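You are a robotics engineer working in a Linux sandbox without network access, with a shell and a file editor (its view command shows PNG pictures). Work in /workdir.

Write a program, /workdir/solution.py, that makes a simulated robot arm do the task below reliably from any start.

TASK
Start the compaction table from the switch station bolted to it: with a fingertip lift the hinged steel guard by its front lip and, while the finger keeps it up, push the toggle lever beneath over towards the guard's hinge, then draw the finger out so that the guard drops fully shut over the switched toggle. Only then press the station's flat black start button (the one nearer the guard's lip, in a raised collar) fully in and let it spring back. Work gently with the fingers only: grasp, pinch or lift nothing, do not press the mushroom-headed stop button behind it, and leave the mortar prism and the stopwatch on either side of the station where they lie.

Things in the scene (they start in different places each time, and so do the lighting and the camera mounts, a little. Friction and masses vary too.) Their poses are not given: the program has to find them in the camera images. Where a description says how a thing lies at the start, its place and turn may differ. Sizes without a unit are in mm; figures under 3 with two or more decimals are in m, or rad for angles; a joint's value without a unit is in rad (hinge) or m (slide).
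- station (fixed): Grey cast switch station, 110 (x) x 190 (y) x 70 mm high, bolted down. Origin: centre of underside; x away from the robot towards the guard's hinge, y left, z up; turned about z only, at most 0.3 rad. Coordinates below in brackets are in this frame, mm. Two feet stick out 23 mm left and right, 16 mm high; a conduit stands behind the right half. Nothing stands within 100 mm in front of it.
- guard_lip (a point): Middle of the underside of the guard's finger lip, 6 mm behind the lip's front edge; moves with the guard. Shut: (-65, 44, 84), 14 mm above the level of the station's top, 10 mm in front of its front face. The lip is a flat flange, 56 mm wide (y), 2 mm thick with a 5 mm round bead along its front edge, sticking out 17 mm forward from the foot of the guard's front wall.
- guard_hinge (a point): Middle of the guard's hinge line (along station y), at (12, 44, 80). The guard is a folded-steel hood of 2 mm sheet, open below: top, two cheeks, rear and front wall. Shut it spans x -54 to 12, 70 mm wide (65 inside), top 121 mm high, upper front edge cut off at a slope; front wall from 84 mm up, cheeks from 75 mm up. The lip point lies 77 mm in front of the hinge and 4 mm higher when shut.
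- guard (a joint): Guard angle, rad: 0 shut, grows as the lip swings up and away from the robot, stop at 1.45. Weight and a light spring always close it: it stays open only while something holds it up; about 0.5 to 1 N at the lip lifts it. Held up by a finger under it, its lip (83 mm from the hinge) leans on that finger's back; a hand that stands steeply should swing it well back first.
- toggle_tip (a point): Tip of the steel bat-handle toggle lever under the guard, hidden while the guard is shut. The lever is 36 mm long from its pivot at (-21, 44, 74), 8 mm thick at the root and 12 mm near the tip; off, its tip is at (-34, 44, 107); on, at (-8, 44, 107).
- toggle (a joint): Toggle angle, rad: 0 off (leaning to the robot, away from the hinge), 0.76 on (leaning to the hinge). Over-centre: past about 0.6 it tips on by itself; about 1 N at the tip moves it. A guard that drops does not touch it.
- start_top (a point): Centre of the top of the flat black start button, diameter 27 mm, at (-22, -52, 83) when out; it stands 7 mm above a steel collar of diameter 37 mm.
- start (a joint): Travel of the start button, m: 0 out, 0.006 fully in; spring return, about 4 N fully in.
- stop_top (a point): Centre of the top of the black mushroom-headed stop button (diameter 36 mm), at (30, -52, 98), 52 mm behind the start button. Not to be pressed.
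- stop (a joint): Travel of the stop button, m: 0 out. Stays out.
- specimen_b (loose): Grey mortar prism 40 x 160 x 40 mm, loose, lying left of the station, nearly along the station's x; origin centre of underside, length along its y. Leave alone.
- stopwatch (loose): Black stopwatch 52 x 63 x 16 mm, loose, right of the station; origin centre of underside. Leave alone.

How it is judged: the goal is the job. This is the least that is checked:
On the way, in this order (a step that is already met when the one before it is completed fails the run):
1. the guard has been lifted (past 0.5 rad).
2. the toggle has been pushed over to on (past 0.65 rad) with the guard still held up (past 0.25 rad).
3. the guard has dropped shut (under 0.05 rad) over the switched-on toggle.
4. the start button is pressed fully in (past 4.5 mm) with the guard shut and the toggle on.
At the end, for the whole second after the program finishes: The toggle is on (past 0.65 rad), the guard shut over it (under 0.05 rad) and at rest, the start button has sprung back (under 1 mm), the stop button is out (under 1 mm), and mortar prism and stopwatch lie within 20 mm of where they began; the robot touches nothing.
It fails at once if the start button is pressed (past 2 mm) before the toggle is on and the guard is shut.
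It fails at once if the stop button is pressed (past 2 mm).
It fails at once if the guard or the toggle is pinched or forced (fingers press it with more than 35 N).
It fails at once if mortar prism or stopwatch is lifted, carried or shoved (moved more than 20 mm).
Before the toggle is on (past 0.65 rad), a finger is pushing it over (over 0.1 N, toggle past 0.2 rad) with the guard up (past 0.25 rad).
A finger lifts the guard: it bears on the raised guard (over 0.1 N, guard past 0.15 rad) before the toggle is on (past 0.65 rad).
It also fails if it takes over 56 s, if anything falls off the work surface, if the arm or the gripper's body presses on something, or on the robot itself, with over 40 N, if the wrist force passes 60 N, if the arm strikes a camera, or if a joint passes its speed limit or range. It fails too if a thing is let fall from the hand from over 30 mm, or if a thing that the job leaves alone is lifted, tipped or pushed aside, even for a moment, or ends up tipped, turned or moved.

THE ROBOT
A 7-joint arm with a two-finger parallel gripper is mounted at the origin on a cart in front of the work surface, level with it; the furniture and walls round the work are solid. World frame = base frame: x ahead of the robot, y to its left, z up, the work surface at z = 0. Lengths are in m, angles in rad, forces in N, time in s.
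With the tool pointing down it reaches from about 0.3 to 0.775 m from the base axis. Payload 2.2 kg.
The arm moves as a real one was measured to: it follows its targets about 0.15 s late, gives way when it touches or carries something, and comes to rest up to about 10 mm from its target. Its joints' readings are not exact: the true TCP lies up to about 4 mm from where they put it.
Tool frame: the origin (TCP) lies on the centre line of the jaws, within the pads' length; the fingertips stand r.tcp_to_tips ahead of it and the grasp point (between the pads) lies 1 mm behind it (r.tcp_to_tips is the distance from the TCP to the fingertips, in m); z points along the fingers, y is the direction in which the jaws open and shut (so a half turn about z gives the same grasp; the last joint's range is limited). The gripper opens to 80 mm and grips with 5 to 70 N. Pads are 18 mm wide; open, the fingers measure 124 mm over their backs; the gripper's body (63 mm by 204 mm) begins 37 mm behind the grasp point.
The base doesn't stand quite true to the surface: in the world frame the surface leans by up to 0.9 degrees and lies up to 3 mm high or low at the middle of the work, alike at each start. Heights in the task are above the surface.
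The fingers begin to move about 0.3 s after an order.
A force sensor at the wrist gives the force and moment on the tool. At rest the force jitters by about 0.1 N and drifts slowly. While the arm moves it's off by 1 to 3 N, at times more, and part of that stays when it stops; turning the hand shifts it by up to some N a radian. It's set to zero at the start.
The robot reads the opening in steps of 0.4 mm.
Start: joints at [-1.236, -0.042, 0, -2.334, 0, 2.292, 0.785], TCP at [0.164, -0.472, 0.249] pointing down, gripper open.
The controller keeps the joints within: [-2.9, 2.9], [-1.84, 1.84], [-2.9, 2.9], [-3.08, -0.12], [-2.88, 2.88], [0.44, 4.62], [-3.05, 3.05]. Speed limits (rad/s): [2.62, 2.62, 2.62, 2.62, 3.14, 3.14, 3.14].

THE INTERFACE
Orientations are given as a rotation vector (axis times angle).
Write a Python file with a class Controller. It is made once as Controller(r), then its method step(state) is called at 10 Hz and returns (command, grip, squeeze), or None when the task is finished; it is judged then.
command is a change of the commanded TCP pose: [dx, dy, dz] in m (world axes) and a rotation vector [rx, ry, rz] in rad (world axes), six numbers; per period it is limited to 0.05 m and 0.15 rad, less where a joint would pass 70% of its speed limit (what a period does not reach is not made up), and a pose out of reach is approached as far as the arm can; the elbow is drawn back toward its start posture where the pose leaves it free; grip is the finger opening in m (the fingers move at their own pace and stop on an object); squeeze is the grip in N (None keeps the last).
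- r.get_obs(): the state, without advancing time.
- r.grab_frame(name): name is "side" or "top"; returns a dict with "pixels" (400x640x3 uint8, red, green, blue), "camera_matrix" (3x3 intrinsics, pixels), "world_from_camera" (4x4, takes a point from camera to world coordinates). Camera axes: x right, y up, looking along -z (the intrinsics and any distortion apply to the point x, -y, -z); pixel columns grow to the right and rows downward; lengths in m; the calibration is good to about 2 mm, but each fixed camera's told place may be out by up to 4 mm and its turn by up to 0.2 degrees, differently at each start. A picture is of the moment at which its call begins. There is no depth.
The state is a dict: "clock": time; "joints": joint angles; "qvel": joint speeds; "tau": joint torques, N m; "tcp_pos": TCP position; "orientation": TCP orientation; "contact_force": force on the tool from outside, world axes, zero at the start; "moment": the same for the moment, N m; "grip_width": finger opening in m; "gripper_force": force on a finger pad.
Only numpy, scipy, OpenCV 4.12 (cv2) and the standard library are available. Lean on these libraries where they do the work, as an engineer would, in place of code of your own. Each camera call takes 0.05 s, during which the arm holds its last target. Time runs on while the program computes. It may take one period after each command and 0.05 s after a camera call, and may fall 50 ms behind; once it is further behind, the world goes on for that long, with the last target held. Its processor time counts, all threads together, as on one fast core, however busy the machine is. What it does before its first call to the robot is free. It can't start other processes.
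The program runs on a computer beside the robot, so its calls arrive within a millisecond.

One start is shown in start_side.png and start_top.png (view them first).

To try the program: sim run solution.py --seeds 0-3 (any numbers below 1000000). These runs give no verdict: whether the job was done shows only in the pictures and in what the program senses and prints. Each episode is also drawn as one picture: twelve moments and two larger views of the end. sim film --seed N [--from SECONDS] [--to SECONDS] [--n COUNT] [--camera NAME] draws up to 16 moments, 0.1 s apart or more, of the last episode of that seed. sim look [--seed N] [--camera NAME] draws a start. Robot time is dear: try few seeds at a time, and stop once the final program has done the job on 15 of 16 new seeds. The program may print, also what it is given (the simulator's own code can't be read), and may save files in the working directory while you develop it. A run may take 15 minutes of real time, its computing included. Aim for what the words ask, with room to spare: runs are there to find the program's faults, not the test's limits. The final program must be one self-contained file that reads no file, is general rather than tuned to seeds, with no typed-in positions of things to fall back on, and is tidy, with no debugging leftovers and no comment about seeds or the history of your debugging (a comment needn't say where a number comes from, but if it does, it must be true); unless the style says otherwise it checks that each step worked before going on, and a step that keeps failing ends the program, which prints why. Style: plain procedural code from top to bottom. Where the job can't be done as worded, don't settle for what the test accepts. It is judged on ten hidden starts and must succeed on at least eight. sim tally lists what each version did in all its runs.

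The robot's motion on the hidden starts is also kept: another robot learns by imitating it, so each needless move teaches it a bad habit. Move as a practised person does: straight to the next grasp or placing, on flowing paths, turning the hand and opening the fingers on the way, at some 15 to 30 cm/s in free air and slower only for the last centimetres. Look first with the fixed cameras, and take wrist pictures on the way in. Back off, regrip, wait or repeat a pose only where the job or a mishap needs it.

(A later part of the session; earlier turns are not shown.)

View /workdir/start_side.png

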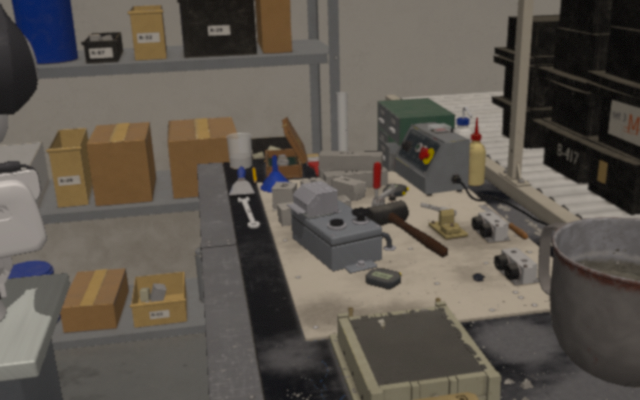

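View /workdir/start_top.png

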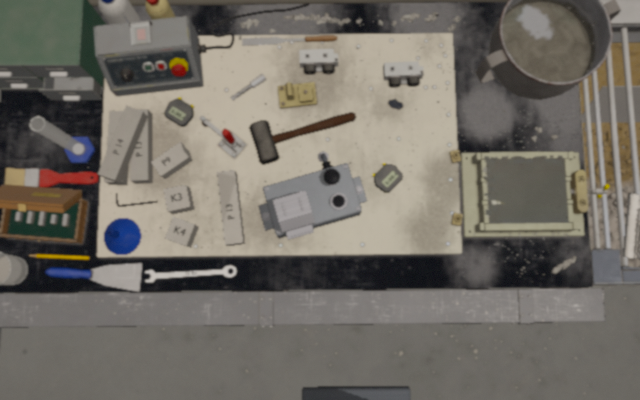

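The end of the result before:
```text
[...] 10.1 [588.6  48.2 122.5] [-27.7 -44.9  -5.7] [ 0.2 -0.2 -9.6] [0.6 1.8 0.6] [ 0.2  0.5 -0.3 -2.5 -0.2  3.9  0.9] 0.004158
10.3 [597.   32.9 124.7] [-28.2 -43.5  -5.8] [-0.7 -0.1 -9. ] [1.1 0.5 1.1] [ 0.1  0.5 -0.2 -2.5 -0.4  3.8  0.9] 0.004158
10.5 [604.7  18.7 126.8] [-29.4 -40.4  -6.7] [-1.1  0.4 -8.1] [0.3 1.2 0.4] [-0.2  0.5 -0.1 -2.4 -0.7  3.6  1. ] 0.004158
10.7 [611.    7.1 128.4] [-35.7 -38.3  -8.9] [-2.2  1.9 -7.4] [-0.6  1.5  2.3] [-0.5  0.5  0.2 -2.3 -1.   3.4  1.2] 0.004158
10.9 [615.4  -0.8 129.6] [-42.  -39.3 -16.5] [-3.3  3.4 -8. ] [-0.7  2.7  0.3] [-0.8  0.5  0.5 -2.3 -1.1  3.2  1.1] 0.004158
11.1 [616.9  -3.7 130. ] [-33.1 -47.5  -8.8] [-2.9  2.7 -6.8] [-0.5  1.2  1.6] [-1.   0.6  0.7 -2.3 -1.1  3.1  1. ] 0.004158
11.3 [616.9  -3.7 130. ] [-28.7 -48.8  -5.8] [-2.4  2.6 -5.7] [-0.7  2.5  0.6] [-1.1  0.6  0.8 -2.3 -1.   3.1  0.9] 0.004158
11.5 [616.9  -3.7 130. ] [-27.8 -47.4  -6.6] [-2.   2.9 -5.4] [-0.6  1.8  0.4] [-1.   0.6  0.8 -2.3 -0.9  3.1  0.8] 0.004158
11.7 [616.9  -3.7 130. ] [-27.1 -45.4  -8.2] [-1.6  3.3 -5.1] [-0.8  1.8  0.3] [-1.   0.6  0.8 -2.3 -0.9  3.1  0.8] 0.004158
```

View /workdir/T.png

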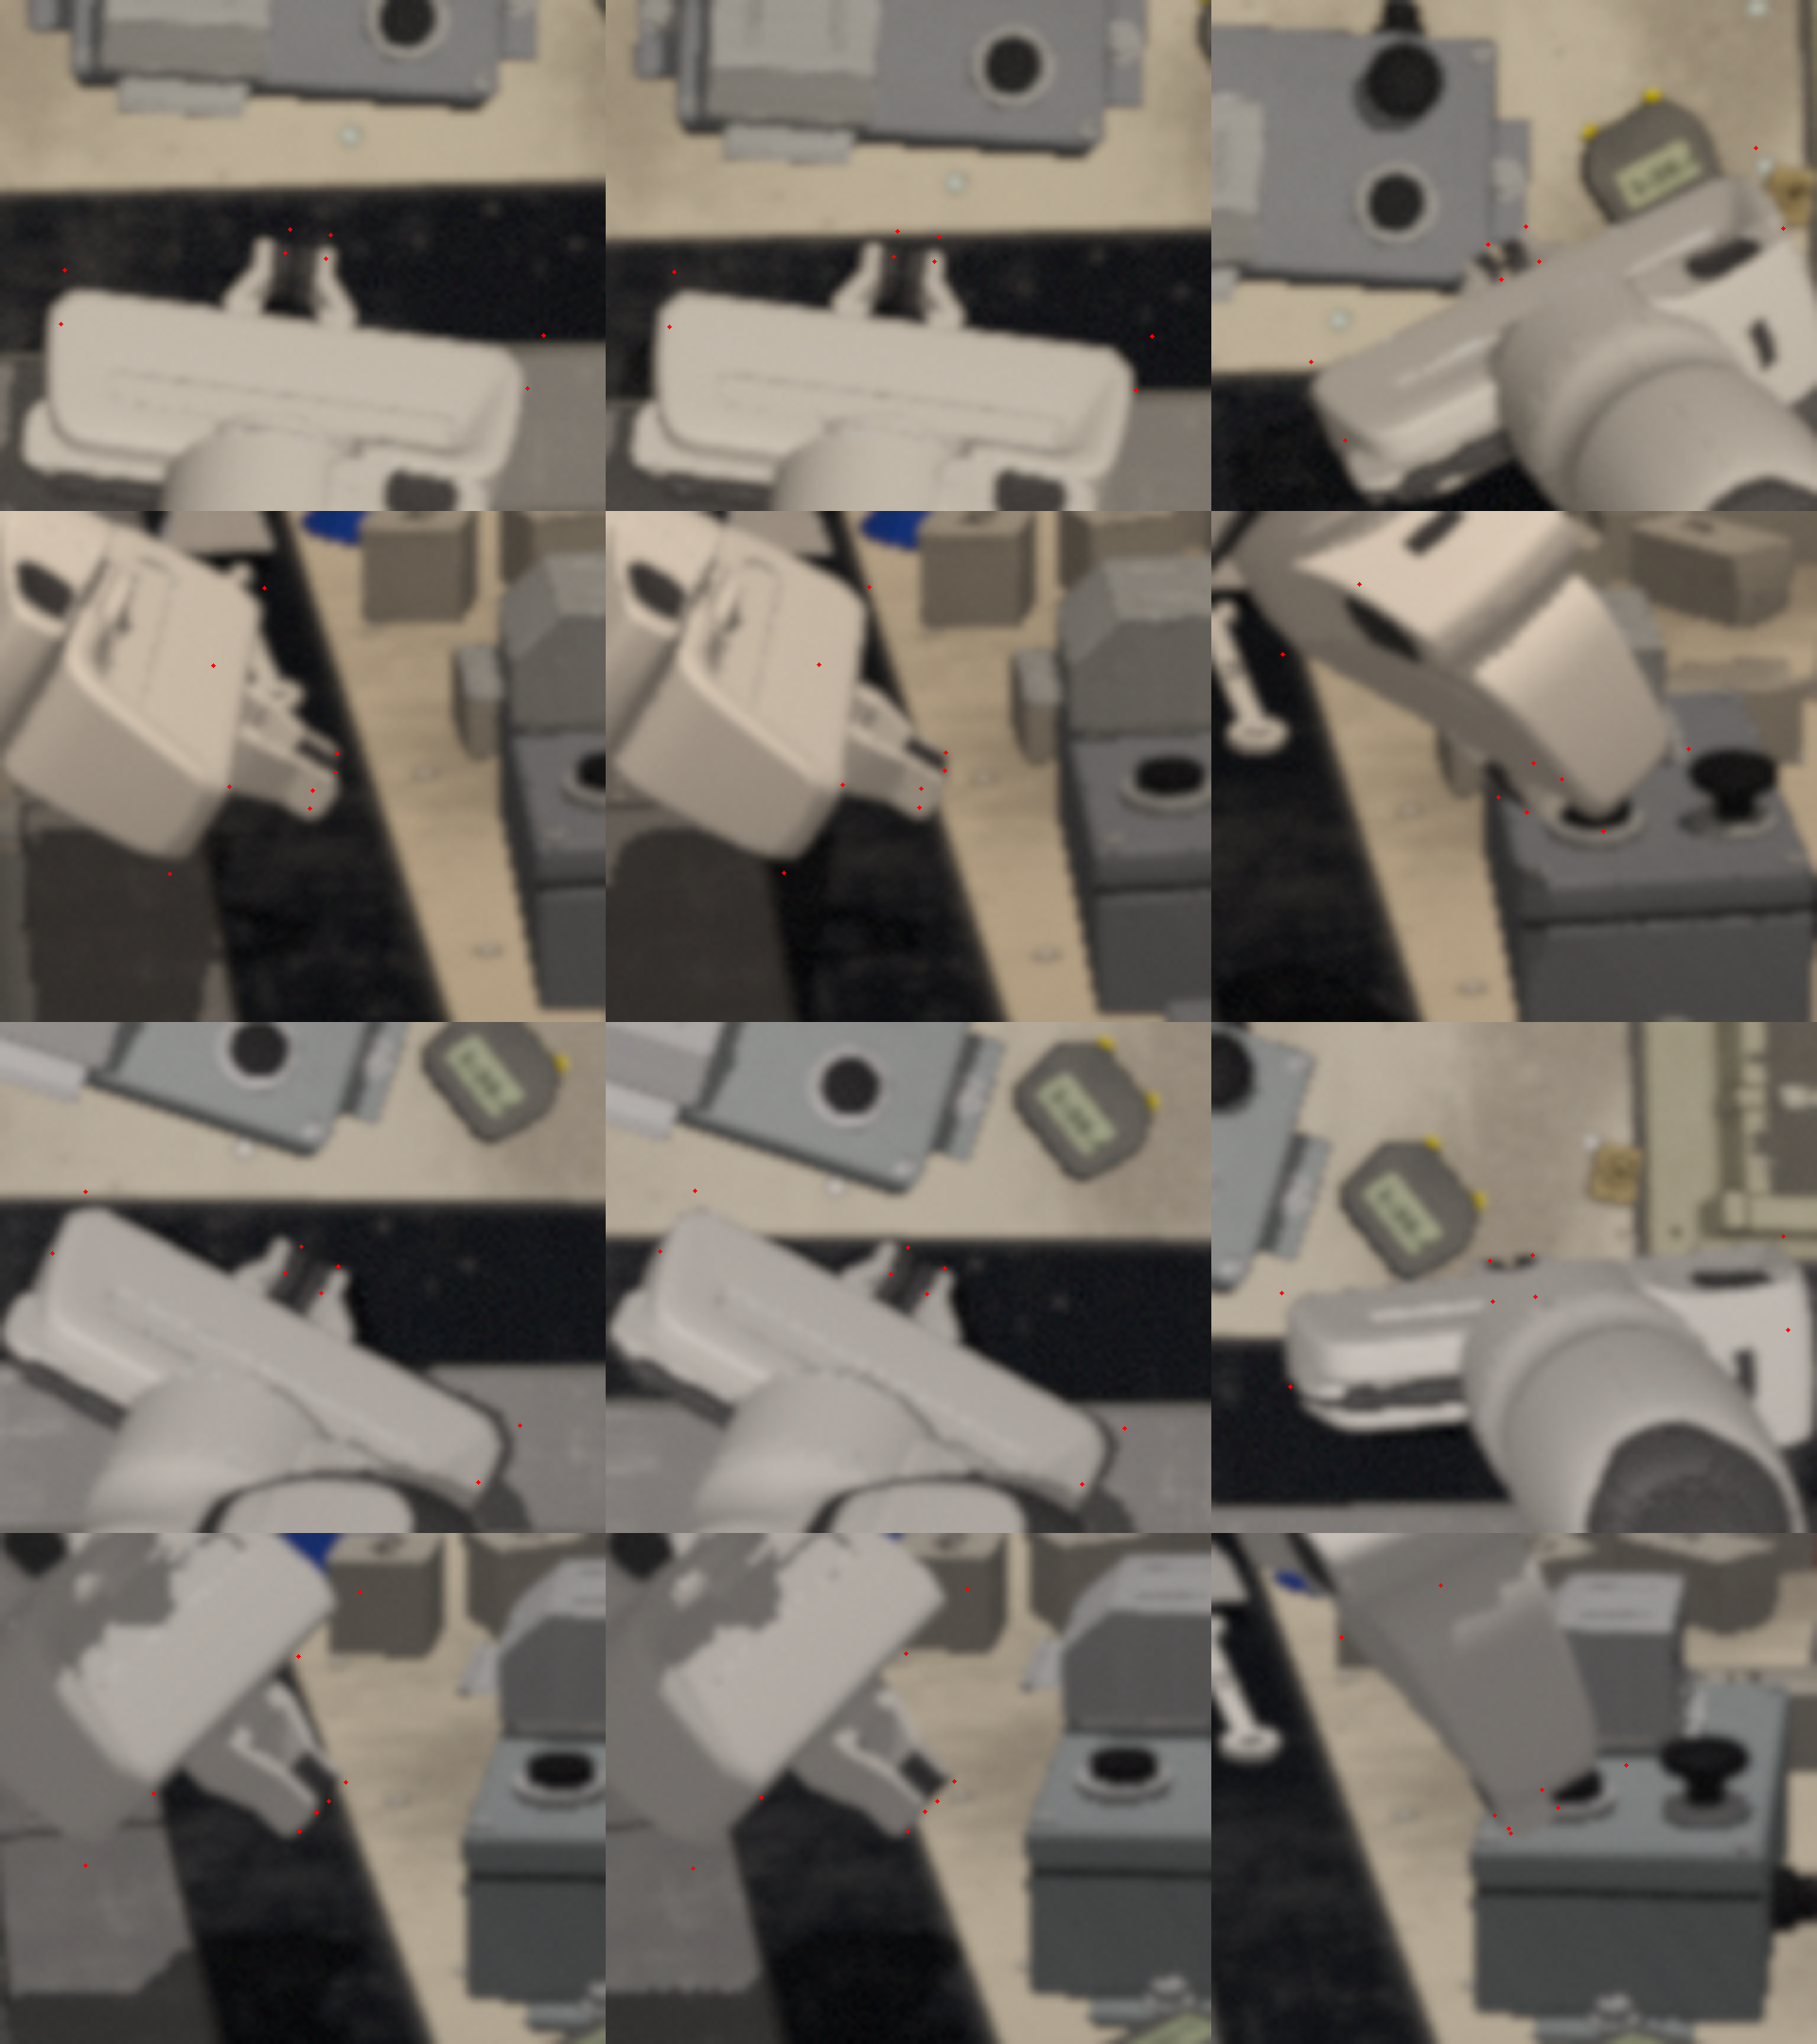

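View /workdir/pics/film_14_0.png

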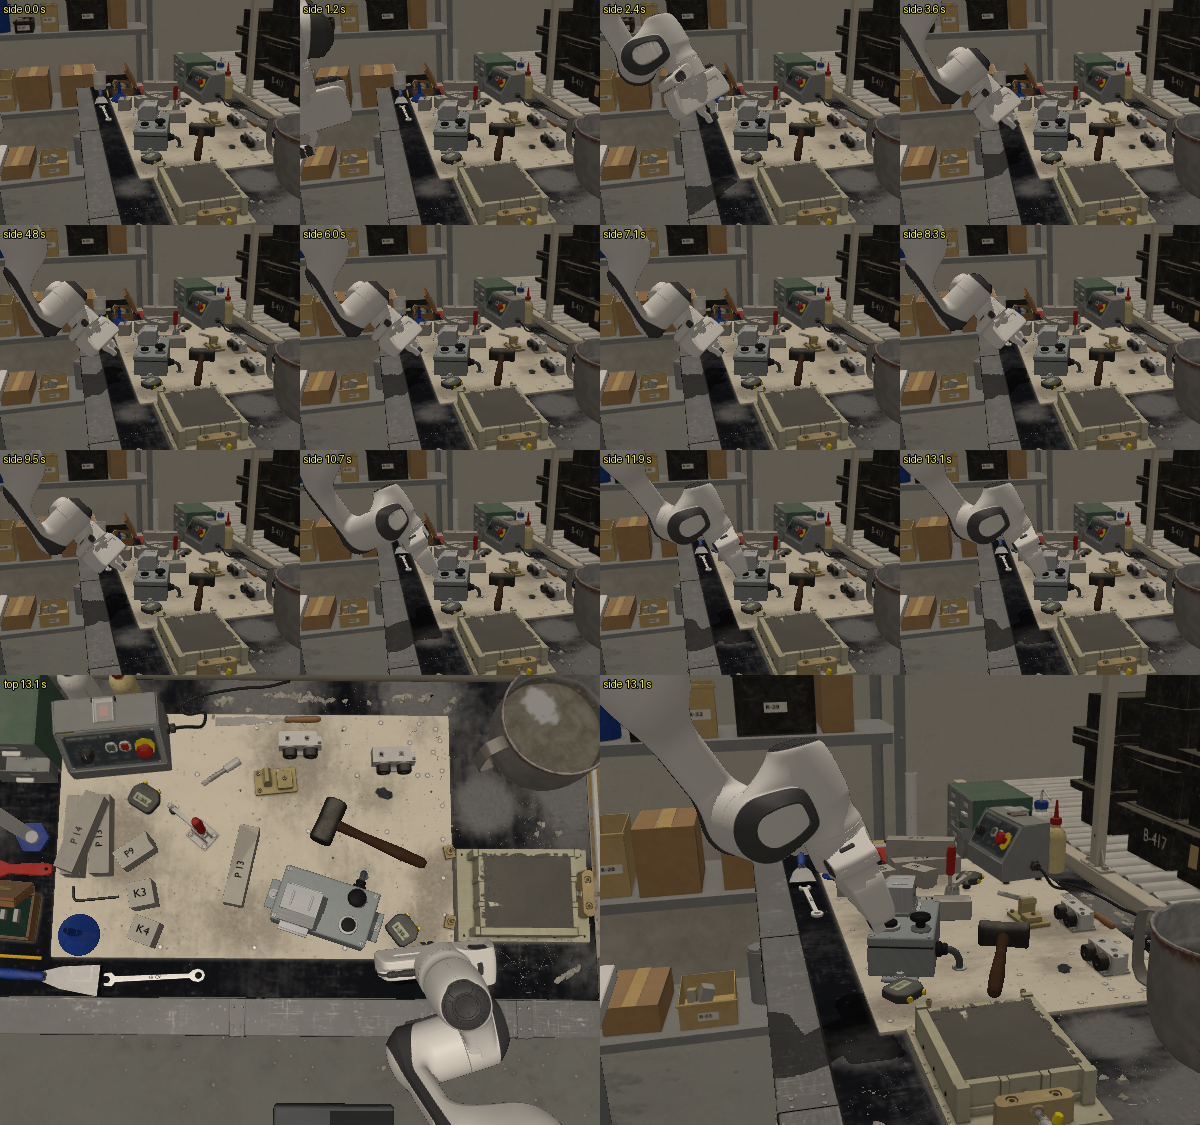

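```bash
cd /workdir; cat > clr.py <<'E'
from kin import *
g=lambda *r:np.stack(np.meshgrid(*[np.linspace(a,b,int((b-a)/4)+2) for a,b in r]),-1).reshape(-1,3)
obs={'guard':np.vstack([g((-54,12),(9,79),(75,104)),g((-36,12),(9,79),(104,121)),g((-71,-54),(16,72),(83,88))]),'stop':g((12,48),(-70,-34),(85,98)),'box':g((-55,55),(-95,95),(60,70)),'tbl':g((-250,60),(-220,-100),(15,16))}
def dist(P,Rt,tip,lo,hi):
    L=Rt.inv().apply(P-tip);return np.linalg.norm(np.maximum(np.maximum(lo-L,L-hi),0),axis=1).min()
print()
for th in(40,45,50,55):
 for yaw in(0,.2,.4):
  for roll in(0,.3,.5,.7,1.,1.57):
    Rt=R.from_euler('ZYX',[yaw,-np.radians(90-th),np.pi])*R.from_euler('z',roll)
    if Rt.apply([0,-1,0])[2]<0:Rt=R.from_euler('ZYX',[yaw,-np.radians(90-th),np.pi])*R.from_euler('z',-roll);roll=-roll
    c=Rt.apply([[x,y,0] for x in(-9,9) for y in(-9,9)]);low=c[c[:,2]<c[:,2].min()+1].mean(0)
    tip=np.array([-22,-52,77])-low
    o={k:round(dist(P,Rt,tip,np.array([-31.5,-102,-140]),np.array([31.5,102,-45]))) for k,P in obs.items()}
    if min(o.values())>9:print(th,yaw,roll,o,low.round(1),round(dist(obs['stop'],Rt,tip,np.array([-10,-20,-45]),np.array([10,20,0]))))
E
python3 clr.py | tail -n +14
```

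```text

40 0 1.0 {'guard': 17, 'stop': 58, 'box': 24, 'tbl': 26} [-8.   2.7 -9.5] 13
40 0 1.57 {'guard': 30, 'stop': 58, 'box': 24, 'tbl': 25} [-5.8 -0.  -6.9] 15
40 0.2 0 {'guard': 11, 'stop': 54, 'box': 20, 'tbl': 73} [-5.7 -1.1 -6.9] 18
40 0.2 0.3 {'guard': 13, 'stop': 54, 'box': 18, 'tbl': 52} [-5.9 -7.3 -8.6] 21
40 0.2 0.5 {'guard': 13, 'stop': 54, 'box': 18, 'tbl': 41} [-7.  -5.1 -9.4] 18
40 0.2 0.7 {'guard': 15, 'stop': 54, 'box': 18, 'tbl': 31} [-7.8 -2.7 -9.7] 16
40 0.2 1.0 {'guard': 20, 'stop': 54, 'box': 18, 'tbl': 21} [-8.4  1.1 -9.5] 13
40 0.2 1.57 {'guard': 35, 'stop': 54, 'box': 19, 'tbl': 19} [-5.7 -1.2 -6.9] 14
40 0.4 0 {'guard': 23, 'stop': 50, 'box': 19, 'tbl': 73} [-5.3 -2.3 -6.9] 15
40 0.4 0.3 {'guard': 23, 'stop': 50, 'box': 14, 'tbl': 52} [-4.4 -8.3 -8.6] 19
40 0.4 0.5 {'guard': 23, 'stop': 50, 'box': 13, 'tbl': 41} [-5.8 -6.4 -9.4] 20
40 0.4 0.7 {'guard': 25, 'stop': 50, 'box': 13, 'tbl': 31} [-7.1 -4.2 -9.7] 19
40 0.4 1.0 {'guard': 26, 'stop': 50, 'box': 13, 'tbl': 21} [-8.4 -0.6 -9.5] 14
40 0.4 1.57 {'guard': 39, 'stop': 50, 'box': 13, 'tbl': 19} [-5.3 -2.3 -6.9] 13
45 0 1.0 {'guard': 17, 'stop': 54, 'box': 27, 'tbl': 33} [-8.8  2.7 -8.8] 10
45 0 1.57 {'guard': 30, 'stop': 54, 'box': 27, 'tbl': 32} [-6.4 -0.  -6.4] 13
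45 0.2 0 {'guard': 12, 'stop': 51, 'box': 24, 'tbl': 77} [-6.2 -1.3 -6.4] 17
45 0.2 0.3 {'guard': 12, 'stop': 51, 'box': 21, 'tbl': 58} [-6.6 -7.4 -8. ] 20
45 0.2 0.5 {'guard': 13, 'stop': 51, 'box': 21, 'tbl': 47} [-7.8 -5.2 -8.6] 16
45 0.2 0.7 {'guard': 13, 'stop': 51, 'box': 21, 'tbl': 38} [-8.6 -2.8 -9. ] 13
45 0.2 1.0 {'guard': 19, 'stop': 51, 'box': 21, 'tbl': 29} [-9.2  0.9 -8.8] 11
45 0.2 1.57 {'guard': 34, 'stop': 51, 'box': 21, 'tbl': 27} [-6.2 -1.3 -6.4] 12
45 0.4 0 {'guard': 22, 'stop': 47, 'box': 23, 'tbl': 77} [-5.9 -2.5 -6.4] 14
45 0.4 0.3 {'guard': 22, 'stop': 47, 'box': 18, 'tbl': 58} [-5.  -8.6 -8. ] 18
45 0.4 0.5 {'guard': 22, 'stop': 47, 'box': 17, 'tbl': 47} [-6.6 -6.7 -8.6] 19
45 0.4 0.7 {'guard': 22, 'stop': 47, 'box': 17, 'tbl': 38} [-7.8 -4.5 -9. ] 16
45 0.4 1.0 {'guard': 23, 'stop': 47, 'box': 17, 'tbl': 29} [-9.2 -0.9 -8.8] 12
45 0.4 1.57 {'guard': 37, 'stop': 47, 'box': 17, 'tbl': 27} [-5.9 -2.5 -6.4] 11
50 0 1.0 {'guard': 18, 'stop': 51, 'box': 29, 'tbl': 41} [-9.5  2.7 -8. ] 8
50 0 1.57 {'guard': 30, 'stop': 51, 'box': 29, 'tbl': 39} [-6.9 -0.  -5.8] 12
50 0.2 0 {'guard': 10, 'stop': 48, 'box': 28, 'tbl': 81} [-6.8 -1.4 -5.8] 16
50 0.2 0.3 {'guard': 10, 'stop': 48, 'box': 24, 'tbl': 64} [-7.3 -7.5 -7.2] 19
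50 0.2 0.5 {'guard': 10, 'stop': 48, 'box': 24, 'tbl': 54} [-8.5 -5.4 -7.9] 15
50 0.2 0.7 {'guard': 10, 'stop': 48, 'box': 24, 'tbl': 46} [-9.3 -3.  -8.2] 11
50 0.2 1.0 {'guard': 18, 'stop': 48, 'box': 24, 'tbl': 37} [-9.9  0.8 -8. ] 8
50 0.2 1.57 {'guard': 33, 'stop': 48, 'box': 24, 'tbl': 36} [-6.8 -1.4 -5.8] 10
50 0.4 0 {'guard': 18, 'stop': 45, 'box': 27, 'tbl': 81} [-6.4 -2.7 -5.8] 13
50 0.4 0.3 {'guard': 18, 'stop': 45, 'box': 22, 'tbl': 64} [-5.6 -8.8 -7.2] 17
50 0.4 0.5 {'guard': 18, 'stop': 45, 'box': 20, 'tbl': 54} [-7.2 -6.9 -7.9] 19
50 0.4 0.7 {'guard': 18, 'stop': 45, 'box': 20, 'tbl': 46} [-8.5 -4.8 -8.2] 14
50 0.4 1.0 {'guard': 21, 'stop': 45, 'box': 20, 'tbl': 37} [-9.8 -1.2 -8. ] 10
50 0.4 1.57 {'guard': 35, 'stop': 45, 'box': 20, 'tbl': 36} [-6.3 -2.7 -5.8] 10
55 0 1.0 {'guard': 18, 'stop': 47, 'box': 32, 'tbl': 49} [-10.2   2.7  -7.1] 6
55 0 1.57 {'guard': 30, 'stop': 47, 'box': 32, 'tbl': 47} [-7.4 -0.  -5.2] 10
55 0.2 1.0 {'guard': 18, 'stop': 45, 'box': 27, 'tbl': 46} [-10.5   0.6  -7.1] 6
55 0.2 1.57 {'guard': 32, 'stop': 45, 'box': 28, 'tbl': 45} [-7.2 -1.5 -5.2] 9
55 0.4 0 {'guard': 15, 'stop': 42, 'box': 31, 'tbl': 85} [-6.8 -2.9 -5.2] 12
55 0.4 0.3 {'guard': 15, 'stop': 42, 'box': 26, 'tbl': 70} [-6.2 -9.1 -6.5] 17
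55 0.4 0.5 {'guard': 15, 'stop': 42, 'box': 24, 'tbl': 61} [-7.8 -7.2 -7. ] 17
55 0.4 0.7 {'guard': 15, 'stop': 42, 'box': 24, 'tbl': 54} [-9.1 -5.  -7.3] 13
55 0.4 1.0 {'guard': 19, 'stop': 42, 'box': 24, 'tbl': 46} [-10.4  -1.5  -7.1] 8
55 0.4 1.57 {'guard': 33, 'stop': 42, 'box': 24, 'tbl': 45} [-6.8 -2.9 -5.2] 8
```

```bash
cd /workdir; cat > solution.py <<'E'
"""Start the compaction table: lift the guard, flip the toggle, let the guard shut, press start."""
import cv2
import numpy as np
from scipy.interpolate import PchipInterpolator
from scipy.optimize import least_squares
from scipy.spatial.transform import Rotation

MM = 1e-3
PERIOD = 0.1
FINGER_GAP = 0.002
START_TOP = np.array([-22, -52, 83]) * MM
STATION_MIDDLE = np.array([0, 0, 85]) * MM
LIFT_PITCH = np.radians(30)
PRESS_PITCH = np.radians(40)
PRESS_YAW = 0.3
FULL_EDGE = 25.0


class StepFailed(Exception):
    """A step of the job did not work."""


def line(a, b, spacing=4):
    a, b = np.array(a, float), np.array(b, float)
    length = np.linalg.norm(b - a)
    points = np.linspace(a, b, int(length / spacing) + 2)
    return np.hstack([points * MM, np.tile((b - a) / length, (len(points), 1))])


def arc(centre, radius, first=0, last=360):
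    angles = np.radians(np.arange(first, last, 12))
    cos, sin, zero = np.cos(angles), np.sin(angles), np.zeros(len(angles))
    points = np.column_stack([cos, sin, zero]) * radius + centre
    return np.column_stack([points * MM, -sin, cos, zero])


STATION_EDGES = {
    "top": np.vstack([
        arc((-22, -52, 83), 12.5), arc((30, -52, 94), 17.5, 50, 310),
        line((55, -30, 69), (55, 85, 69)), line((-55, -85, 69), (-55, 5, 69)),
        line((-45, -95, 69), (45, -95, 69)), line((-45, 95, 69), (45, 95, 69)),
        line((-71, 20, 85), (-71, 68, 85)), line((12, 14, 121), (12, 74, 121)),
        line((-30, 9, 121), (8, 9, 121)), line((-30, 79, 121), (8, 79, 121))]),
    "side": np.vstack([
        arc((-22, -52, 83), 12.5, 20, 160), arc((-22, -52, 77), 12.5, 200, 340),
        line((-48, -95, 69), (48, -95, 69)),
        line((55, -93, 8), (55, -93, 50)), line((-55, -93, 8), (-55, -93, 50)),
        line((-30, 9, 121), (8, 9, 121)), line((-30, 79, 121), (8, 79, 121)),
        line((12, 9, 95), (12, 9, 117)), line((-54, 9, 80), (-54, 9, 100))])}


def to_world(pose, points):
    return Rotation.from_rotvec(pose[3:]).apply(points) + pose[:3]


def project(frame, points):
    view = frame["world_from_camera"]
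    local = (points - view[:3, 3]) @ view[:3, :3] * [1, -1, -1]
    pixels = local @ frame["camera_matrix"].T
    return pixels[..., :2] / pixels[..., 2:]


def back_project(frame, pixel, height):
    view = frame["world_from_camera"]
    ray = view[:3, :3] @ (np.linalg.solve(frame["camera_matrix"], [*pixel, 1]) * [1, -1, -1])
    return view[:3, 3] + ray * (height - view[2, 3]) / ray[2]


def edge_profiles(frame, pose, edges, offsets):
    pixels = project(frame, to_world(pose, edges[:, :3]))
    along = project(frame, to_world(pose, edges[:, :3] + MM * edges[:, 3:])) - pixels
    normals = along[:, ::-1] * [1, -1] / np.linalg.norm(along, axis=1, keepdims=True)
    colours = []
    for side in (0.7, -0.7):
        spots = (pixels[:, None] + normals[:, None] * (offsets + side)[:, None]).astype(np.float32)
        colours.append(cv2.remap(frame["image"], spots, None, cv2.INTER_CUBIC))
    return pixels, normals, np.linalg.norm(colours[0] - colours[1], axis=2)


def edge_score(frame, pose, edges, slack=0.0):
    strength = edge_profiles(frame, pose, edges, np.unique([-slack, 0, slack]))[2].max(axis=1)
    return np.minimum(strength / FULL_EDGE, 1).mean()


def fit_edges(frame, pose, edges, free):
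    pose = pose.copy()
    for reach in (2.0, 1.5):
        offsets = np.linspace(-reach, reach, 31)
        pixels, normals, strength = edge_profiles(frame, pose, edges, offsets)
        peak = offsets[strength.argmax(axis=1)]
        weights = np.minimum(strength.max(axis=1) / FULL_EDGE, 1) * (abs(peak) < reach)
        found = pixels + normals * peak[:, None]

        def misfit(values):
            pose[free] = values
            return weights * np.sum((project(frame, to_world(pose, edges[:, :3])) - found) * normals, axis=1)

        pose[free] = least_squares(misfit, pose[free], loss="soft_l1", f_scale=0.3, ftol=1e-4).x
    return pose


def search_and_fit(frame, pose, edges, axes, span):
    shifts = np.arange(-span, span + MM, 2 * MM)
    first, second = np.eye(6)[axes]
    trials = [pose + a * first + b * second for a in shifts for b in shifts]
    return fit_edges(frame, max(trials, key=lambda trial: edge_score(frame, trial, edges)), edges, axes)


def grab(r, name):
    frame = r.grab_frame(name)
    return {**frame, "image": frame["pixels"].astype(np.float32)}


def find_station(top, side):
    grey = np.log(cv2.cvtColor(top["image"], cv2.COLOR_RGB2GRAY) + 10)
    metres_per_pixel = (top["world_from_camera"][2, 3] - START_TOP[2]) / top["camera_matrix"][0, 0]
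    radius = np.hypot(*np.mgrid[-14:15, -14:15]) * metres_per_pixel
    disc, ring = radius < 0.010, (radius > 0.016) & (radius < 0.020)
    contrast = cv2.erode(grey, ring.astype(np.uint8)) - cv2.dilate(grey, disc.astype(np.uint8))
    rows, columns = np.nonzero((contrast == cv2.dilate(contrast, np.ones((9, 9)))) & (contrast > 0.05))
    trials = []
    for i in np.argsort(-contrast[rows, columns])[:6]:
        button = back_project(top, (columns[i], rows[i]), START_TOP[2])
        for yaw in np.linspace(-0.36, 0.36, 25):
            trials.append(np.r_[button - Rotation.from_euler("z", yaw).apply(START_TOP), 0, 0, yaw])
    if not trials:
        raise StepFailed("no start button in the top picture")
    best = max(trials, key=lambda trial: edge_score(top, trial, STATION_EDGES["top"], 0.7))
    seen = {"top": fit_edges(top, best, STATION_EDGES["top"], [0, 1, 5])}
    seen["side"] = search_and_fit(side, seen["top"], STATION_EDGES["side"], [0, 2], 0.018)
    return seen


def hand_rotation(yaw, pitch):
    return Rotation.from_euler("ZYX", [yaw, pitch - np.pi / 2, np.pi])


def follow(r, arm, waypoints, stop_force=None):
    """Waypoints: x, y, z (mm, station), yaw, pitch, speed (mm/s)."""
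    waypoints = np.array(waypoints, float)
    knots = np.r_[0, np.cumsum(np.linalg.norm(np.diff(waypoints[:, :3], axis=0), axis=1))]
    path = PchipInterpolator(knots, waypoints[:, :5])
    speeds = waypoints[:, 5]
    times = np.r_[0, np.cumsum(2 * np.diff(knots) / (speeds[:-1] + speeds[1:]))]
    from scipy.interpolate import CubicHermiteSpline
    progress = CubicHermiteSpline(times, knots, speeds)
    for t in np.arange(PERIOD, times[-1] + PERIOD, PERIOD):
        yield from aim(r, arm, path(progress(min(t, times[-1]))))
        if stop_force and stop_force():
            return True
    return False


def tcp_pose(r, station, place):
    rotation = hand_rotation(station[5] + place[3], place[4])
    return to_world(station, place[:3] * MM) - rotation.apply([0, 0, r.tcp_to_tips]), rotation


def fingertip(r, station):
    state = r.get_obs()
    tip = state["tcp_pos"] + Rotation.from_rotvec(state["orientation"]).apply([0, 0, r.tcp_to_tips])
    return Rotation.from_rotvec(station[3:]).inv().apply(tip - station[:3]) / MM


def aim(r, arm, place):
    state = r.get_obs()
    before, last = arm["places"]
    due_position, due_rotation = tcp_pose(r, arm["station"], arm["due"])
    last_position, last_rotation = tcp_pose(r, arm["station"], last)
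    position, rotation = tcp_pose(r, arm["station"], place)
    shift = position - last_position + 0.25 * (due_position - state["tcp_pos"])
    turn = (rotation * last_rotation.inv()).as_rotvec()
    turn += 0.15 * (due_rotation * Rotation.from_rotvec(state["orientation"]).inv()).as_rotvec()
    arm["places"] = last, place
    arm["due"] = 0.7 * last + 0.3 * before
    yield np.r_[shift, turn], FINGER_GAP, None


def approach_path(r, station):
    start = to_world(station, fingertip(r, station) * MM)
    end = to_world(station, np.array([-125, 44, 72]) * MM)
    corner = to_world(station, np.array([-215, 20, 85]) * MM)
    u = np.linspace(0, 1, 21)[:, None]
    away = start + 0.25 * np.array([-start[1], start[0], 0]) / np.hypot(*start[:2])
    points = (1 - u) ** 3 * start + 3 * u * (1 - u) ** 2 * away + 3 * u ** 2 * (1 - u) * corner + u ** 3 * end
    u = u[:, 0]
    ease = lambda a, b: (lambda v: v * v * (3 - 2 * v))(np.clip((u - a) / (b - a), 0, 1))
    pitch = np.pi / 2 + (LIFT_PITCH - np.pi / 2) * ease(-0.0, 0.8)
    yaw = (np.arctan2(points[:, 1], points[:, 0]) - station[5]) * (1 - ease(0.5, 1))
    speed = np.interp(u, [0, 0.05, 0.15, 0.55, 0.85, 1], [0, 200, 290, 290, 140, 70])
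    local = Rotation.from_rotvec(station[3:]).inv().apply(points - station[:3]) / MM
    return np.column_stack([local, yaw, pitch, speed])


def job(r):
    seen = find_station(grab(r, "top"), grab(r, "side"))
    station = seen["top"].copy()
    station[2] = 0.006
    path = approach_path(r, station)
    arm = {"station": station, "places": (path[0, :5], path[0, :5]), "due": path[0, :5], "seen": seen}
    r.arm = arm
    yield from follow(r, arm, path)
    grab(r, "top"); grab(r, "side")
    L = LIFT_PITCH
    yield from follow(r, arm, [(-125, 44, 72, 0, L, 70), (-95, 44, 68, 0, L, 0)])
    for _ in range(4): yield from aim(r, arm, arm["places"][1])
    grab(r, "top"); grab(r, "side")


class Controller:
    def __init__(self, r):
        self.commands = job(r)

    def step(self, state):
        try:
            return next(self.commands, None)
        except StepFailed as failure:
            print("Stopped:", failure)
            return None
E
cat > tail.py <<'E'

import pickle,time
class Proxy:
    def __init__(s,r): s.r=r;s.tcp_to_tips=r.tcp_to_tips;s.fr=[];s.arm=None
    def get_obs(s): return s.r.get_obs()
    def grab_frame(s,n):
        o=s.r.get_obs();f=s.r.grab_frame(n);s.fr.append((n,o,f));return f
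_C=Controller
_aim=aim
def aim(r,arm,*a,**k):
    r.arm=arm
    return (yield from _aim(r,arm,*a,**k))
class Controller(_C):
    def __init__(s,r):
        s.p=Proxy(r);s.log=[];super().__init__(s.p)
    def step(s,st):
        c=super().step(st)
        a=s.p.arm
        if a: s.log.append((st,a['places'][1].copy(),a['station'].copy(),c))
        if c is None: pickle.dump((s.log,s.p.fr,a),open('data/r%d.pkl'%time.time_ns(),'wb'))
        return c
E
cat > show.py <<'E'
import pickle,glob,sys,numpy as np
from scipy.spatial.transform import Rotation as R
np.set_printoptions(linewidth=220,precision=1,suppress=True,sign=' ')
f=sorted(glob.glob('data/r*.pkl'))[int(sys.argv[1])]
log,fr,arm=pickle.load(open(f,'rb'));t0=float(sys.argv[2]) if len(sys.argv)>2 else 0
print(log[-1][2].round(4).tolist())
for st,pl,S,c in log:
    if st['clock']<t0: continue
    Q=R.from_rotvec(st['orientation']);Z=R.from_rotvec(S[3:]).inv()
    tip=Z.apply(st['tcp_pos']+Q.apply([0,0,.008])-S[:3])*1e3
    e=(Z*Q).as_euler('ZYX',degrees=True);e[1]+=90;e[2]=e[2]%360-180
    print('%.2f'%st['clock'],pl[:3],tip,e,'F',Z.apply(st['contact_force']),'q',' '.join('%.2f'%x for x in st['joints']),None if c is None else Z.apply(c[0][:3])*1e3)
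E
cat solution.py tail.py > dev.py; sim run dev.py --seeds 0-5; python3 show.py -1; python3 show.py -6 2
```

```text
seed 0: ran (6.5 s)
  peaks (forces smoothed over 0.04 s; joint_speed as a share of its limit): {'wrist_N': 1.19, 'joint_speed': 0.67}
seed 1: ran (6.3 s)
  peaks (forces smoothed over 0.04 s; joint_speed as a share of its limit): {'wrist_N': 1.31, 'joint_speed': 0.68}
seed 2: ran (6.4 s)
  peaks (forces smoothed over 0.04 s; joint_speed as a share of its limit): {'wrist_N': 1.28, 'joint_speed': 0.68}
seed 3: ran (6.2 s)
  peaks (forces smoothed over 0.04 s; joint_speed as a share of its limit): {'wrist_N': 1.49, 'joint_speed': 0.67}
seed 4: ran (6.3 s)
  peaks (forces smoothed over 0.04 s; joint_speed as a share of its limit): {'wrist_N': 1.46, 'joint_speed': 0.66}
seed 5: ran (6.5 s)
  peaks (forces smoothed over 0.04 s; joint_speed as a share of its limit): {'wrist_N': 1.09, 'joint_speed': 0.68}
seed 0 drawn, picture: /workdir/pics/film_20_0.png
seed 1 drawn, picture: /workdir/pics/film_20_1.png
seed 2 drawn, picture: /workdir/pics/film_20_2.png
seed 3 drawn, picture: /workdir/pics/film_20_3.png
seed 4 drawn, picture: /workdir/pics/film_20_4.png
seed 5 drawn, picture: /workdir/pics/film_20_5.png
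6 run
[0.6463, 0.1002, 0.006, 0.0, 0.0, -0.0968]
0.00 [-422.6 -614.   234.3] [-425.  -615.2  234.3] [-65.3  90.1   0. ] F [ 0.  0.  0.] q -1.24 -0.04 0.00 -2.34 0.00 2.29 0.79 [ 2.4  1.2 -0. ]
0.20 [-415.4 -610.3  234.2] [-425.  -615.2  234.3] [-65.3  90.1  -0. ] F [-0.1 -0.1  0.2] q -1.24 -0.04 0.00 -2.34 0.00 2.29 0.79 [ 7.2  3.7 -0.1]
0.30 [-403.7 -603.6  233.7] [-424.6 -615.   234.3] [-65.2  90.1  -0. ] F [-0.7 -0.2  0.1] q -1.24 -0.04 0.00 -2.34 0.00 2.29 0.79 [11.9  6.9 -0.4]
0.40 [-388.4 -593.3  232.9] [-420.6 -613.1  234.3] [-64.7  90.1  -0. ] F [-1.5 -0.6  0.6] q -1.23 -0.04 0.01 -2.34 -0.00 2.29 0.79 [16.  10.8 -0.8]
0.50 [-371.5 -579.2  231.1] [-410.5 -607.8  233.9] [-63.4  90.2  -0. ] F [-1.8 -0.1 -0.6] q -1.22 -0.04 0.02 -2.34 -0.00 2.29 0.79 [17.7 14.8 -1.8]
0.60 [-354.2 -561.8  228.5] [-395.1 -598.3  232.5] [-61.3  90.4  -0.1] F [-1.  -0.5 -0. ] q -1.20 -0.04 0.04 -2.34 -0.00 2.29 0.79 [17.7 18.1 -2.5]
0.70 [-336.7 -540.6  224.8] [-376.1 -586.1  229.7] [-58.7  90.1  -0.1] F [ 0.4 -1.2  0.6] q -1.18 -0.04 0.06 -2.35 -0.00 2.31 0.79 [17.1 22.2 -3.2]
0.80 [-320.4 -517.   220.3] [-356.  -570.9  225.5] [-55.9  89.2  -0.2] F [ 0.4  1.1 -0.9] q -1.15 -0.05 0.08 -2.38 0.00 2.34 0.79 [15.1 24.9 -3.6]
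0.90 [-305.8 -492.4  215.3] [-336.5 -551.7  220.9] [-52.9  87.5  -0.3] F [ 0.6 -0.2 -0.7] q -1.12 -0.07 0.11 -2.42 0.00 2.39 0.79 [12.8 26.1 -3.9]
1.00 [-292.9 -467.   209.8] [-318.4 -528.4  216.6] [-49.9  85.2  -0.2] F [-2.2  1.1  1.7] q -1.09 -0.09 0.13 -2.47 0.01 2.47 0.79 [10.8 26.7 -4.3]
1.10 [-281.2 -441.1  204. ] [-302.9 -502.2  212.3] [-47.   82.3  -0.1] F [-1.5 -0.5  2.3] q -1.05 -0.13 0.15 -2.55 0.03 2.55 0.79 [ 9.4 26.8 -4.9]
1.20 [-270.6 -414.8  197.9] [-290.5 -474.6  208. ] [-44.   79.    0.1] F [-1.9  1.7  0.8] q -1.00 -0.17 0.18 -2.62 0.05 2.65 0.78 [ 8.5 26.5 -5.4]
1.30 [-261.  -388.2  191.5] [-280.8 -446.8  203.3] [-40.7  75.4   0.2] F [-1.1  2.4  0.5] q -0.95 -0.20 0.19 -2.70 0.08 2.76 0.76 [ 8.1 26.2 -5.9]
1.40 [-252.3 -361.3  185. ] [-272.9 -419.6  198.3] [-37.2  71.6   0.4] F [ 0.4 -1.8 -0.5] q -0.89 -0.23 0.20 -2.78 0.12 2.88 0.73 [ 8.  26.1 -6.4]
1.50 [-244.1 -334.3  178.3] [-265.4 -392.2  193.2] [-33.5  67.7   0.4] F [-1.7 -0.7 -0.3] q -0.80 -0.24 0.19 -2.85 0.18 3.00 0.68 [ 8.  26.  -6.9]
1.60 [-236.6 -307.1  171.4] [-259.  -365.9  189.7] [-29.7  63.7   0.3] F [-0.4  2.7 -2.7] q -0.68 -0.24 0.15 -2.91 0.24 3.13 0.63 [ 8.  26.2 -7.8]
1.70 [-229.6 -279.9  164.4] [-254.9 -343.6  188.6] [-26.4  60.2   0.3] F [-1.6  1.4 -0.5] q -0.52 -0.24 0.05 -2.96 0.26 3.25 0.61 [ 8.7 27.3 -9.3]
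1.80 [-222.9 -252.6  157.3] [-251.2 -324.4  186.3] [-23.4  57.1   0.3] F [-1.7 -2.1 -0.8] q -0.35 -0.22 -0.08 -3.00 0.24 3.36 0.61 [  9.3  29.3 -10.6]
1.90 [-216.6 -225.2  150.1] [-245.7 -301.8  180.8] [-19.2  54.1  -0. ] F [-1.  -1.  -0.8] q -0.19 -0.18 -0.21 -3.03 0.15 3.49 0.65 [  9.4  30.5 -11.1]
2.00 [-210.6 -198.   142.8] [-238.2 -273.4  173.4] [-15.   50.8  -0.1] F [-1.  -0.5  0.8] q -0.08 -0.10 -0.28 -3.05 0.05 3.64 0.72 [  9.   30.  -11.1]
2.10 [-204.9 -172.   135.8] [-229.9 -243.3  165.1] [-10.8  47.5  -0.2] F [ 1.  -0.6  0.8] q -0.01 0.00 -0.29 -3.05 -0.01 3.80 0.78 [  8.2  28.1 -10.5]
2.20 [-199.6 -147.5  129.1] [-222.2 -215.   155.2] [-6.7 44.5 -0.5] F [-2.6  0.3 -1.1] q 0.04 0.12 -0.28 -3.04 -0.04 3.95 0.82 [ 7.5 26.4 -9.6]
2.30 [-194.5 -124.4  122.6] [-212.7 -186.9  144.1] [-2.5 41.7 -0.9] F [-1.6 -1.8 -1.3] q 0.08 0.25 -0.24 -3.00 -0.04 4.08 0.84 [ 6.4 24.6 -8.2]
2.40 [-189.7 -102.6  116.6] [-203.3 -158.4  131.9] [ 1.3 39.3 -0.8] F [-2.6 -3.  -1.1] q 0.12 0.36 -0.21 -2.95 -0.04 4.19 0.86 [ 5.2 22.4 -6.5]
2.50 [-184.9  -82.2  110.8] [-195.3 -132.6  120.1] [ 4.3 37.2 -0.7] F [-1.5 -1.4 -1.1] q 0.15 0.46 -0.17 -2.90 -0.03 4.28 0.86 [ 4.5 20.6 -4.8]
2.60 [-180.2  -63.2  105.4] [-188.6 -109.4  110.3] [ 6.4 35.1 -0.6] F [-0.4 -0.7 -0.8] q 0.17 0.54 -0.14 -2.85 0.01 4.34 0.86 [ 4.  19.1 -3.6]
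2.70 [-175.5  -45.5  100.3] [-182.9  -87.7  102.9] [ 7.6 33.3 -0.4] F [-0.6 -0.8 -1.2] q 0.20 0.60 -0.10 -2.81 0.05 4.39 0.86 [ 3.8 17.5 -2.8]
2.80 [-170.7  -29.2   95.5] [-177.9  -67.4   97.9] [ 8.1 31.8 -0.3] F [-0.7 -0.7 -2. ] q 0.24 0.64 -0.07 -2.77 0.10 4.42 0.86 [ 3.8 16.  -2.6]
2.90 [-165.8  -14.3   91.1] [-173.4  -48.6   94.4] [ 8.1 30.7 -0.1] F [-0.6 -1.3 -2.2] q 0.27 0.67 -0.05 -2.73 0.16 4.43 0.86 [ 4.  14.5 -2.6]
3.00 [-160.7   -0.8   87. ] [-169.   -31.6   92.8] [ 7.7 29.7 -0. ] F [-0.7 -2.8 -1.4] q 0.31 0.69 -0.02 -2.70 0.22 4.43 0.86 [ 4.3 13.  -3. ]
3.10 [-155.3   11.2   83.3] [-165.   -16.3   92.9] [ 7.  28.6 -0. ] F [-2. -1. -1.] q 0.35 0.71 -0.01 -2.66 0.29 4.43 0.86 [ 4.8 11.6 -3.8]
3.20 [-149.6   21.7   80. ] [-161.3   -3.    91.5] [ 6.1 28.1 -0.1] F [-0.6 -1.9  0.2] q 0.39 0.72 0.00 -2.63 0.35 4.42 0.86 [ 5.5 10.2 -4.1]
3.30 [-143.5   30.7   77. ] [-156.8    8.8   88.1] [ 5.  28.1 -0.2] F [-2.2 -1.   0.6] q 0.43 0.73 0.01 -2.59 0.42 4.39 0.86 [ 6.2  8.8 -3.8]
3.40 [-136.9   37.4   74.7] [-151.7   19.9   84.3] [ 3.6 28.3 -0. ] F [-2.2 -1.3 -2. ] q 0.47 0.75 0.01 -2.56 0.48 4.36 0.86 [ 6.7  6.5 -3.1]
3.50 [-129.9   41.8   73. ] [-146.6   30.1   80.1] [  1.7  28.7   0.6] F [-2.5 -1.4 -2.4] q 0.51 0.76 0.00 -2.52 0.53 4.33 0.86 [ 7.4  4.  -2.3]
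3.60 [-125.   44.   72.] [-140.7   38.    76.3] [  0.2  29.1   1. ] F [-2.8  0.2 -2.3] q 0.54 0.77 -0.00 -2.48 0.58 4.29 0.86 [ 5.4  1.6 -1.2]
3.70 [-118.5   44.    71.1] [-133.6   42.6   73.4] [-0.6 29.3  0.9] F [-1.1  0.5 -2.2] q 0.57 0.78 -0.02 -2.45 0.61 4.26 0.86 [ 5.2 -1.  -0.4]
3.90 [-112.7   44.    70.4] [-122.1   44.5   70.9] [-0.3 29.2 -0.3] F [-1.4 -0.3 -2.6] q 0.61 0.80 -0.06 -2.41 0.63 4.22 0.86 [ 4.7 -0.3 -0.4]
4.00 [-107.8   44.    69.7] [-119.5   43.3   70.2] [ 0.3 29.2 -1. ] F [-1.2 -0.2 -2. ] q 0.62 0.80 -0.08 -2.40 0.63 4.22 0.86 [ 4.7  0.1 -0.3]
4.10 [-103.7   44.    69.2] [-115.2   41.    69.9] [ 0.7 29.3 -1.8] F [-2.2 -1.  -1.7] q 0.63 0.80 -0.09 -2.39 0.63 4.20 0.87 [ 4.3  0.7 -0.4]
4.20 [-100.3   44.    68.7] [-110.2   39.8   70.1] [ 0.8 29.4 -2. ] F [-1.8 -1.1 -1.5] q 0.64 0.80 -0.11 -2.38 0.63 4.18 0.87 [ 3.6  1.  -0.5]
4.30 [-97.8  44.   68.4] [-105.7   39.9   70.3] [ 0.5 29.5 -2. ] F [-2.2 -1.  -1.1] q 0.65 0.81 -0.13 -2.37 0.63 4.17 0.88 [ 2.7  1.  -0.6]
4.40 [-96.1  44.   68.1] [-102.    40.9   70.1] [ 0.3 29.5 -1.8] F [-0.8 -0.7 -1.5] q 0.67 0.81 -0.15 -2.36 0.63 4.15 0.88 [ 1.9  0.7 -0.5]
4.50 [-95.2  44.   68. ] [-99.1  42.2  69.6] [ 0.2 29.6 -1.5] F [-1.6 -0.4 -1.9] q 0.68 0.81 -0.16 -2.35 0.62 4.14 0.90 [ 1.1  0.4 -0.4]
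4.60 [-95.  44.  68.] [-96.8  43.1  68.9] [ 0.1 29.6 -1.2] F [-1.3 -0.6 -1.8] q 0.69 0.82 -0.18 -2.35 0.61 4.13 0.91 [ 0.2  0.2 -0.2]
4.70 [-95.  44.  68.] [-95.2  43.6  68.2] [ 0.  29.7 -1. ] F [-1.6 -0.9 -1.6] q 0.70 0.82 -0.19 -2.35 0.61 4.13 0.92 [-0.1  0.1 -0. ]
4.80 [-95.  44.  68.] [-94.4  43.8  67.7] [ 0.  29.6 -0.8] F [-1.8 -0.9 -2.4] q 0.71 0.83 -0.20 -2.35 0.60 4.12 0.93 [-0.2  0.   0.1]
4.90 [-95.  44.  68.] [-93.8  44.2  67.5] [-0.  29.6 -0.6] F [-1.8 -0.5 -1.9] q 0.71 0.83 -0.21 -2.35 0.59 4.12 0.94 [-0.3 -0.1  0.1]
5.00 [-95.  44.  68.] [-93.3  44.7  67.5] [-0.1 29.6 -0.4] F [-2.  -0.7 -2. ] q 0.72 0.83 -0.22 -2.35 0.58 4.12 0.95 [-0.4 -0.2  0.1]
5.10 [-95.  44.  68.] [-92.9  45.2  67.6] [-0.1 29.5 -0.3] F [-1.6 -0.1 -1.9] q 0.73 0.83 -0.23 -2.35 0.58 4.11 0.96 None
[0.6558, 0.0578, 0.006, 0.0, 0.0, -0.3175]
2.00 [-170.4 -204.4  144.1] [-184.1 -287.4  174.8] [-3.  51.8 -0.1] F [-0.8 -1.7 -0.4] q -0.08 -0.10 -0.29 -3.01 0.05 3.59 0.72 [  3.5  32.2 -11.2]
2.10 [-169.4 -177.6  137. ] [-181.5 -255.2  166.1] [ 1.  48.5 -0.1] F [-1.5 -0.6  0.5] q -0.01 0.00 -0.31 -3.02 -0.01 3.74 0.79 [  3.1  30.1 -10.6]
2.20 [-168.4 -152.2  130.2] [-179.2 -224.7  156.1] [ 4.9 45.4 -0.3] F [-3.  -2.6 -0.9] q 0.05 0.12 -0.29 -3.00 -0.03 3.89 0.83 [ 2.9 28.  -9.6]
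2.30 [-167.4 -128.3  123.7] [-175.2 -193.5  145.1] [ 8.7 42.5 -0.5] F [-1.8  0.4  0.1] q 0.09 0.23 -0.26 -2.97 -0.03 4.02 0.86 [ 2.2 25.7 -8.3]
2.40 [-166.4 -105.9  117.5] [-170.8 -163.7  133.1] [11.8 40.  -0.4] F [-0.9 -1.3 -2.7] q 0.13 0.35 -0.22 -2.92 -0.02 4.13 0.87 [ 1.4 23.3 -6.7]
2.50 [-165.1  -84.8  111.6] [-166.8 -137.   121.6] [14.  37.7 -0.5] F [-1.7 -1.7 -2.2] q 0.16 0.44 -0.18 -2.87 0.02 4.21 0.88 [ 0.9 21.4 -5.1]
2.60 [-163.7  -65.1  106. ] [-163.9 -112.3  111.8] [15.4 35.6 -0.7] F [-1.  -2.7 -2. ] q 0.20 0.52 -0.14 -2.82 0.08 4.28 0.88 [ 0.6 19.7 -3.9]
2.70 [-162.   -46.8  100.7] [-162.   -89.3  104.3] [15.9 33.7 -0.8] F [-1.4 -0.1 -3.1] q 0.24 0.59 -0.10 -2.77 0.15 4.32 0.88 [ 0.7 18.  -3.1]
2.80 [-159.9  -29.9   95.8] [-160.5  -68.4   99.1] [15.7 32.1 -0.9] F [ 0.2 -0.8 -3.4] q 0.28 0.63 -0.07 -2.72 0.23 4.34 0.88 [ 1.1 16.5 -2.9]
2.90 [-157.4  -14.4   91.2] [-159.2  -49.3   95.5] [14.8 30.9 -0.8] F [ 0.1 -1.9 -1.8] q 0.33 0.66 -0.05 -2.68 0.31 4.35 0.88 [ 1.6 15.  -2.9]
3.00 [-154.3   -0.3   86.9] [-157.8  -31.9   94.5] [13.2 29.6 -0.6] F [-0.9 -3.4 -1.1] q 0.38 0.69 -0.03 -2.63 0.40 4.35 0.88 [ 2.3 13.6 -3.5]
3.10 [-150.7   12.2   83. ] [-156.6  -16.5   94.1] [11.2 28.4 -0.3] F [-0.5  0.5 -0.9] q 0.43 0.71 -0.02 -2.59 0.49 4.34 0.88 [ 3.3 12.2 -4.2]
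3.20 [-146.3   23.1   79.6] [-155.    -2.8   91.1] [  8.4  28.1   0.4] F [-1.  -2.1 -1.7] q 0.48 0.73 -0.02 -2.54 0.58 4.32 0.88 [ 4.4 10.7 -4.1]
3.30 [-140.9   32.4   76.5] [-152.8   10.2   87.1] [  5.5  28.3   1.2] F [-0.2 -1.6 -2. ] q 0.53 0.74 -0.02 -2.49 0.67 4.28 0.87 [ 5.7  9.1 -3.7]
3.40 [-134.7   38.7   74.2] [-149.8   21.8   82.9] [  3.1  28.7   1.5] F [-1.2 -1.7 -1. ] q 0.57 0.76 -0.03 -2.43 0.76 4.24 0.86 [ 6.7  6.  -2.9]
3.50 [-127.7   42.9   72.5] [-144.9   31.    79. ] [  1.2  29.1   1.4] F [-0.3 -0.1 -2.6] q 0.61 0.78 -0.04 -2.38 0.84 4.19 0.83 [ 7.6  3.9 -2. ]
3.60 [-125.   44.   72.] [-138.5   37.9   75.6] [-0.2 29.4  1.1] F [-1.5 -0.6 -2.9] q 0.65 0.80 -0.06 -2.33 0.90 4.15 0.81 [ 3.2  0.9 -0.7]
3.70 [-118.5   44.    71.1] [-130.8   42.2   72.8] [-1.  29.4  0.8] F [-0.3 -1.1 -1.5] q 0.68 0.82 -0.09 -2.28 0.94 4.12 0.80 [ 5.1 -0.6 -0.3]
3.90 [-112.7   44.    70.4] [-120.5   44.    70.2] [-1.4 29.   0.2] F [-0.2 -1.3 -2.3] q 0.71 0.84 -0.13 -2.24 0.96 4.09 0.79 [ 4.4 -0.1 -0.2]
4.00 [-107.8   44.    69.7] [-118.2   43.4   69.3] [-0.8 29.  -0.4] F [-1.8 -0.7 -2.1] q 0.72 0.85 -0.14 -2.24 0.96 4.08 0.79 [ 4.4  0.1 -0.1]
4.10 [-103.7   44.    69.2] [-114.    41.8   69.2] [-0.4 29.1 -1. ] F [-0.3 -1.5 -1.8] q 0.73 0.85 -0.16 -2.23 0.96 4.07 0.79 [ 4.   0.5 -0.2]
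4.20 [-100.3   44.    68.7] [-109.1   40.7   69.7] [-0.2 29.3 -1.4] F [ 0.2 -1.5 -1.2] q 0.74 0.85 -0.18 -2.22 0.96 4.05 0.79 [ 3.3  0.8 -0.4]
4.30 [-97.8  44.   68.4] [-104.8   40.5   70.2] [ 0.1 29.4 -1.7] F [-0.1 -1.3 -1.3] q 0.76 0.86 -0.20 -2.22 0.96 4.03 0.79 [ 2.5  0.8 -0.5]
4.40 [-96.1  44.   68.1] [-101.4   41.    70.2] [ 0.4 29.6 -2. ] F [-1.1 -1.1 -1.5] q 0.77 0.86 -0.22 -2.21 0.96 4.01 0.79 [ 1.8  0.7 -0.6]
4.50 [-95.2  44.   68. ] [-98.9  42.1  69.9] [ 0.5 29.7 -2. ] F [-0.3 -0.9 -1.8] q 0.78 0.86 -0.23 -2.21 0.96 4.00 0.80 [ 1.   0.4 -0.5]
4.60 [-95.  44.  68.] [-96.9  43.   69.1] [ 0.6 29.8 -1.8] F [-0.3 -0.7 -1.7] q 0.79 0.87 -0.25 -2.20 0.95 3.99 0.81 [ 0.2  0.2 -0.2]
4.70 [-95.  44.  68.] [-95.5  43.5  68.3] [ 0.5 29.8 -1.5] F [-0.7 -1.5 -1.6] q 0.80 0.87 -0.26 -2.20 0.94 3.98 0.83 [ 0.   0.1 -0.1]
4.80 [-95.  44.  68.] [-94.4  44.1  67.7] [ 0.5 29.7 -1.3] F [-0.5 -1.3 -2. ] q 0.81 0.88 -0.28 -2.20 0.93 3.97 0.84 [-0.1 -0.1  0.1]
4.90 [-95.  44.  68.] [-93.7  44.9  67.4] [ 0.3 29.7 -1. ] F [-0.3 -1.2 -1.7] q 0.82 0.88 -0.29 -2.20 0.92 3.97 0.86 [-0.3 -0.3  0.1]
5.00 [-95.  44.  68.] [-93.   45.8  67.4] [ 0.2 29.6 -0.6] F [-0.4 -1.2 -1.7] q 0.83 0.89 -0.30 -2.20 0.92 3.96 0.87 [-0.5 -0.5  0.2]
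5.10 [-95.  44.  68.] [-92.4  46.5  67.5] [ 0.  29.5 -0.4] F [-0.8 -1.1 -2.1] q 0.84 0.89 -0.31 -2.20 0.91 3.96 0.88 None
```

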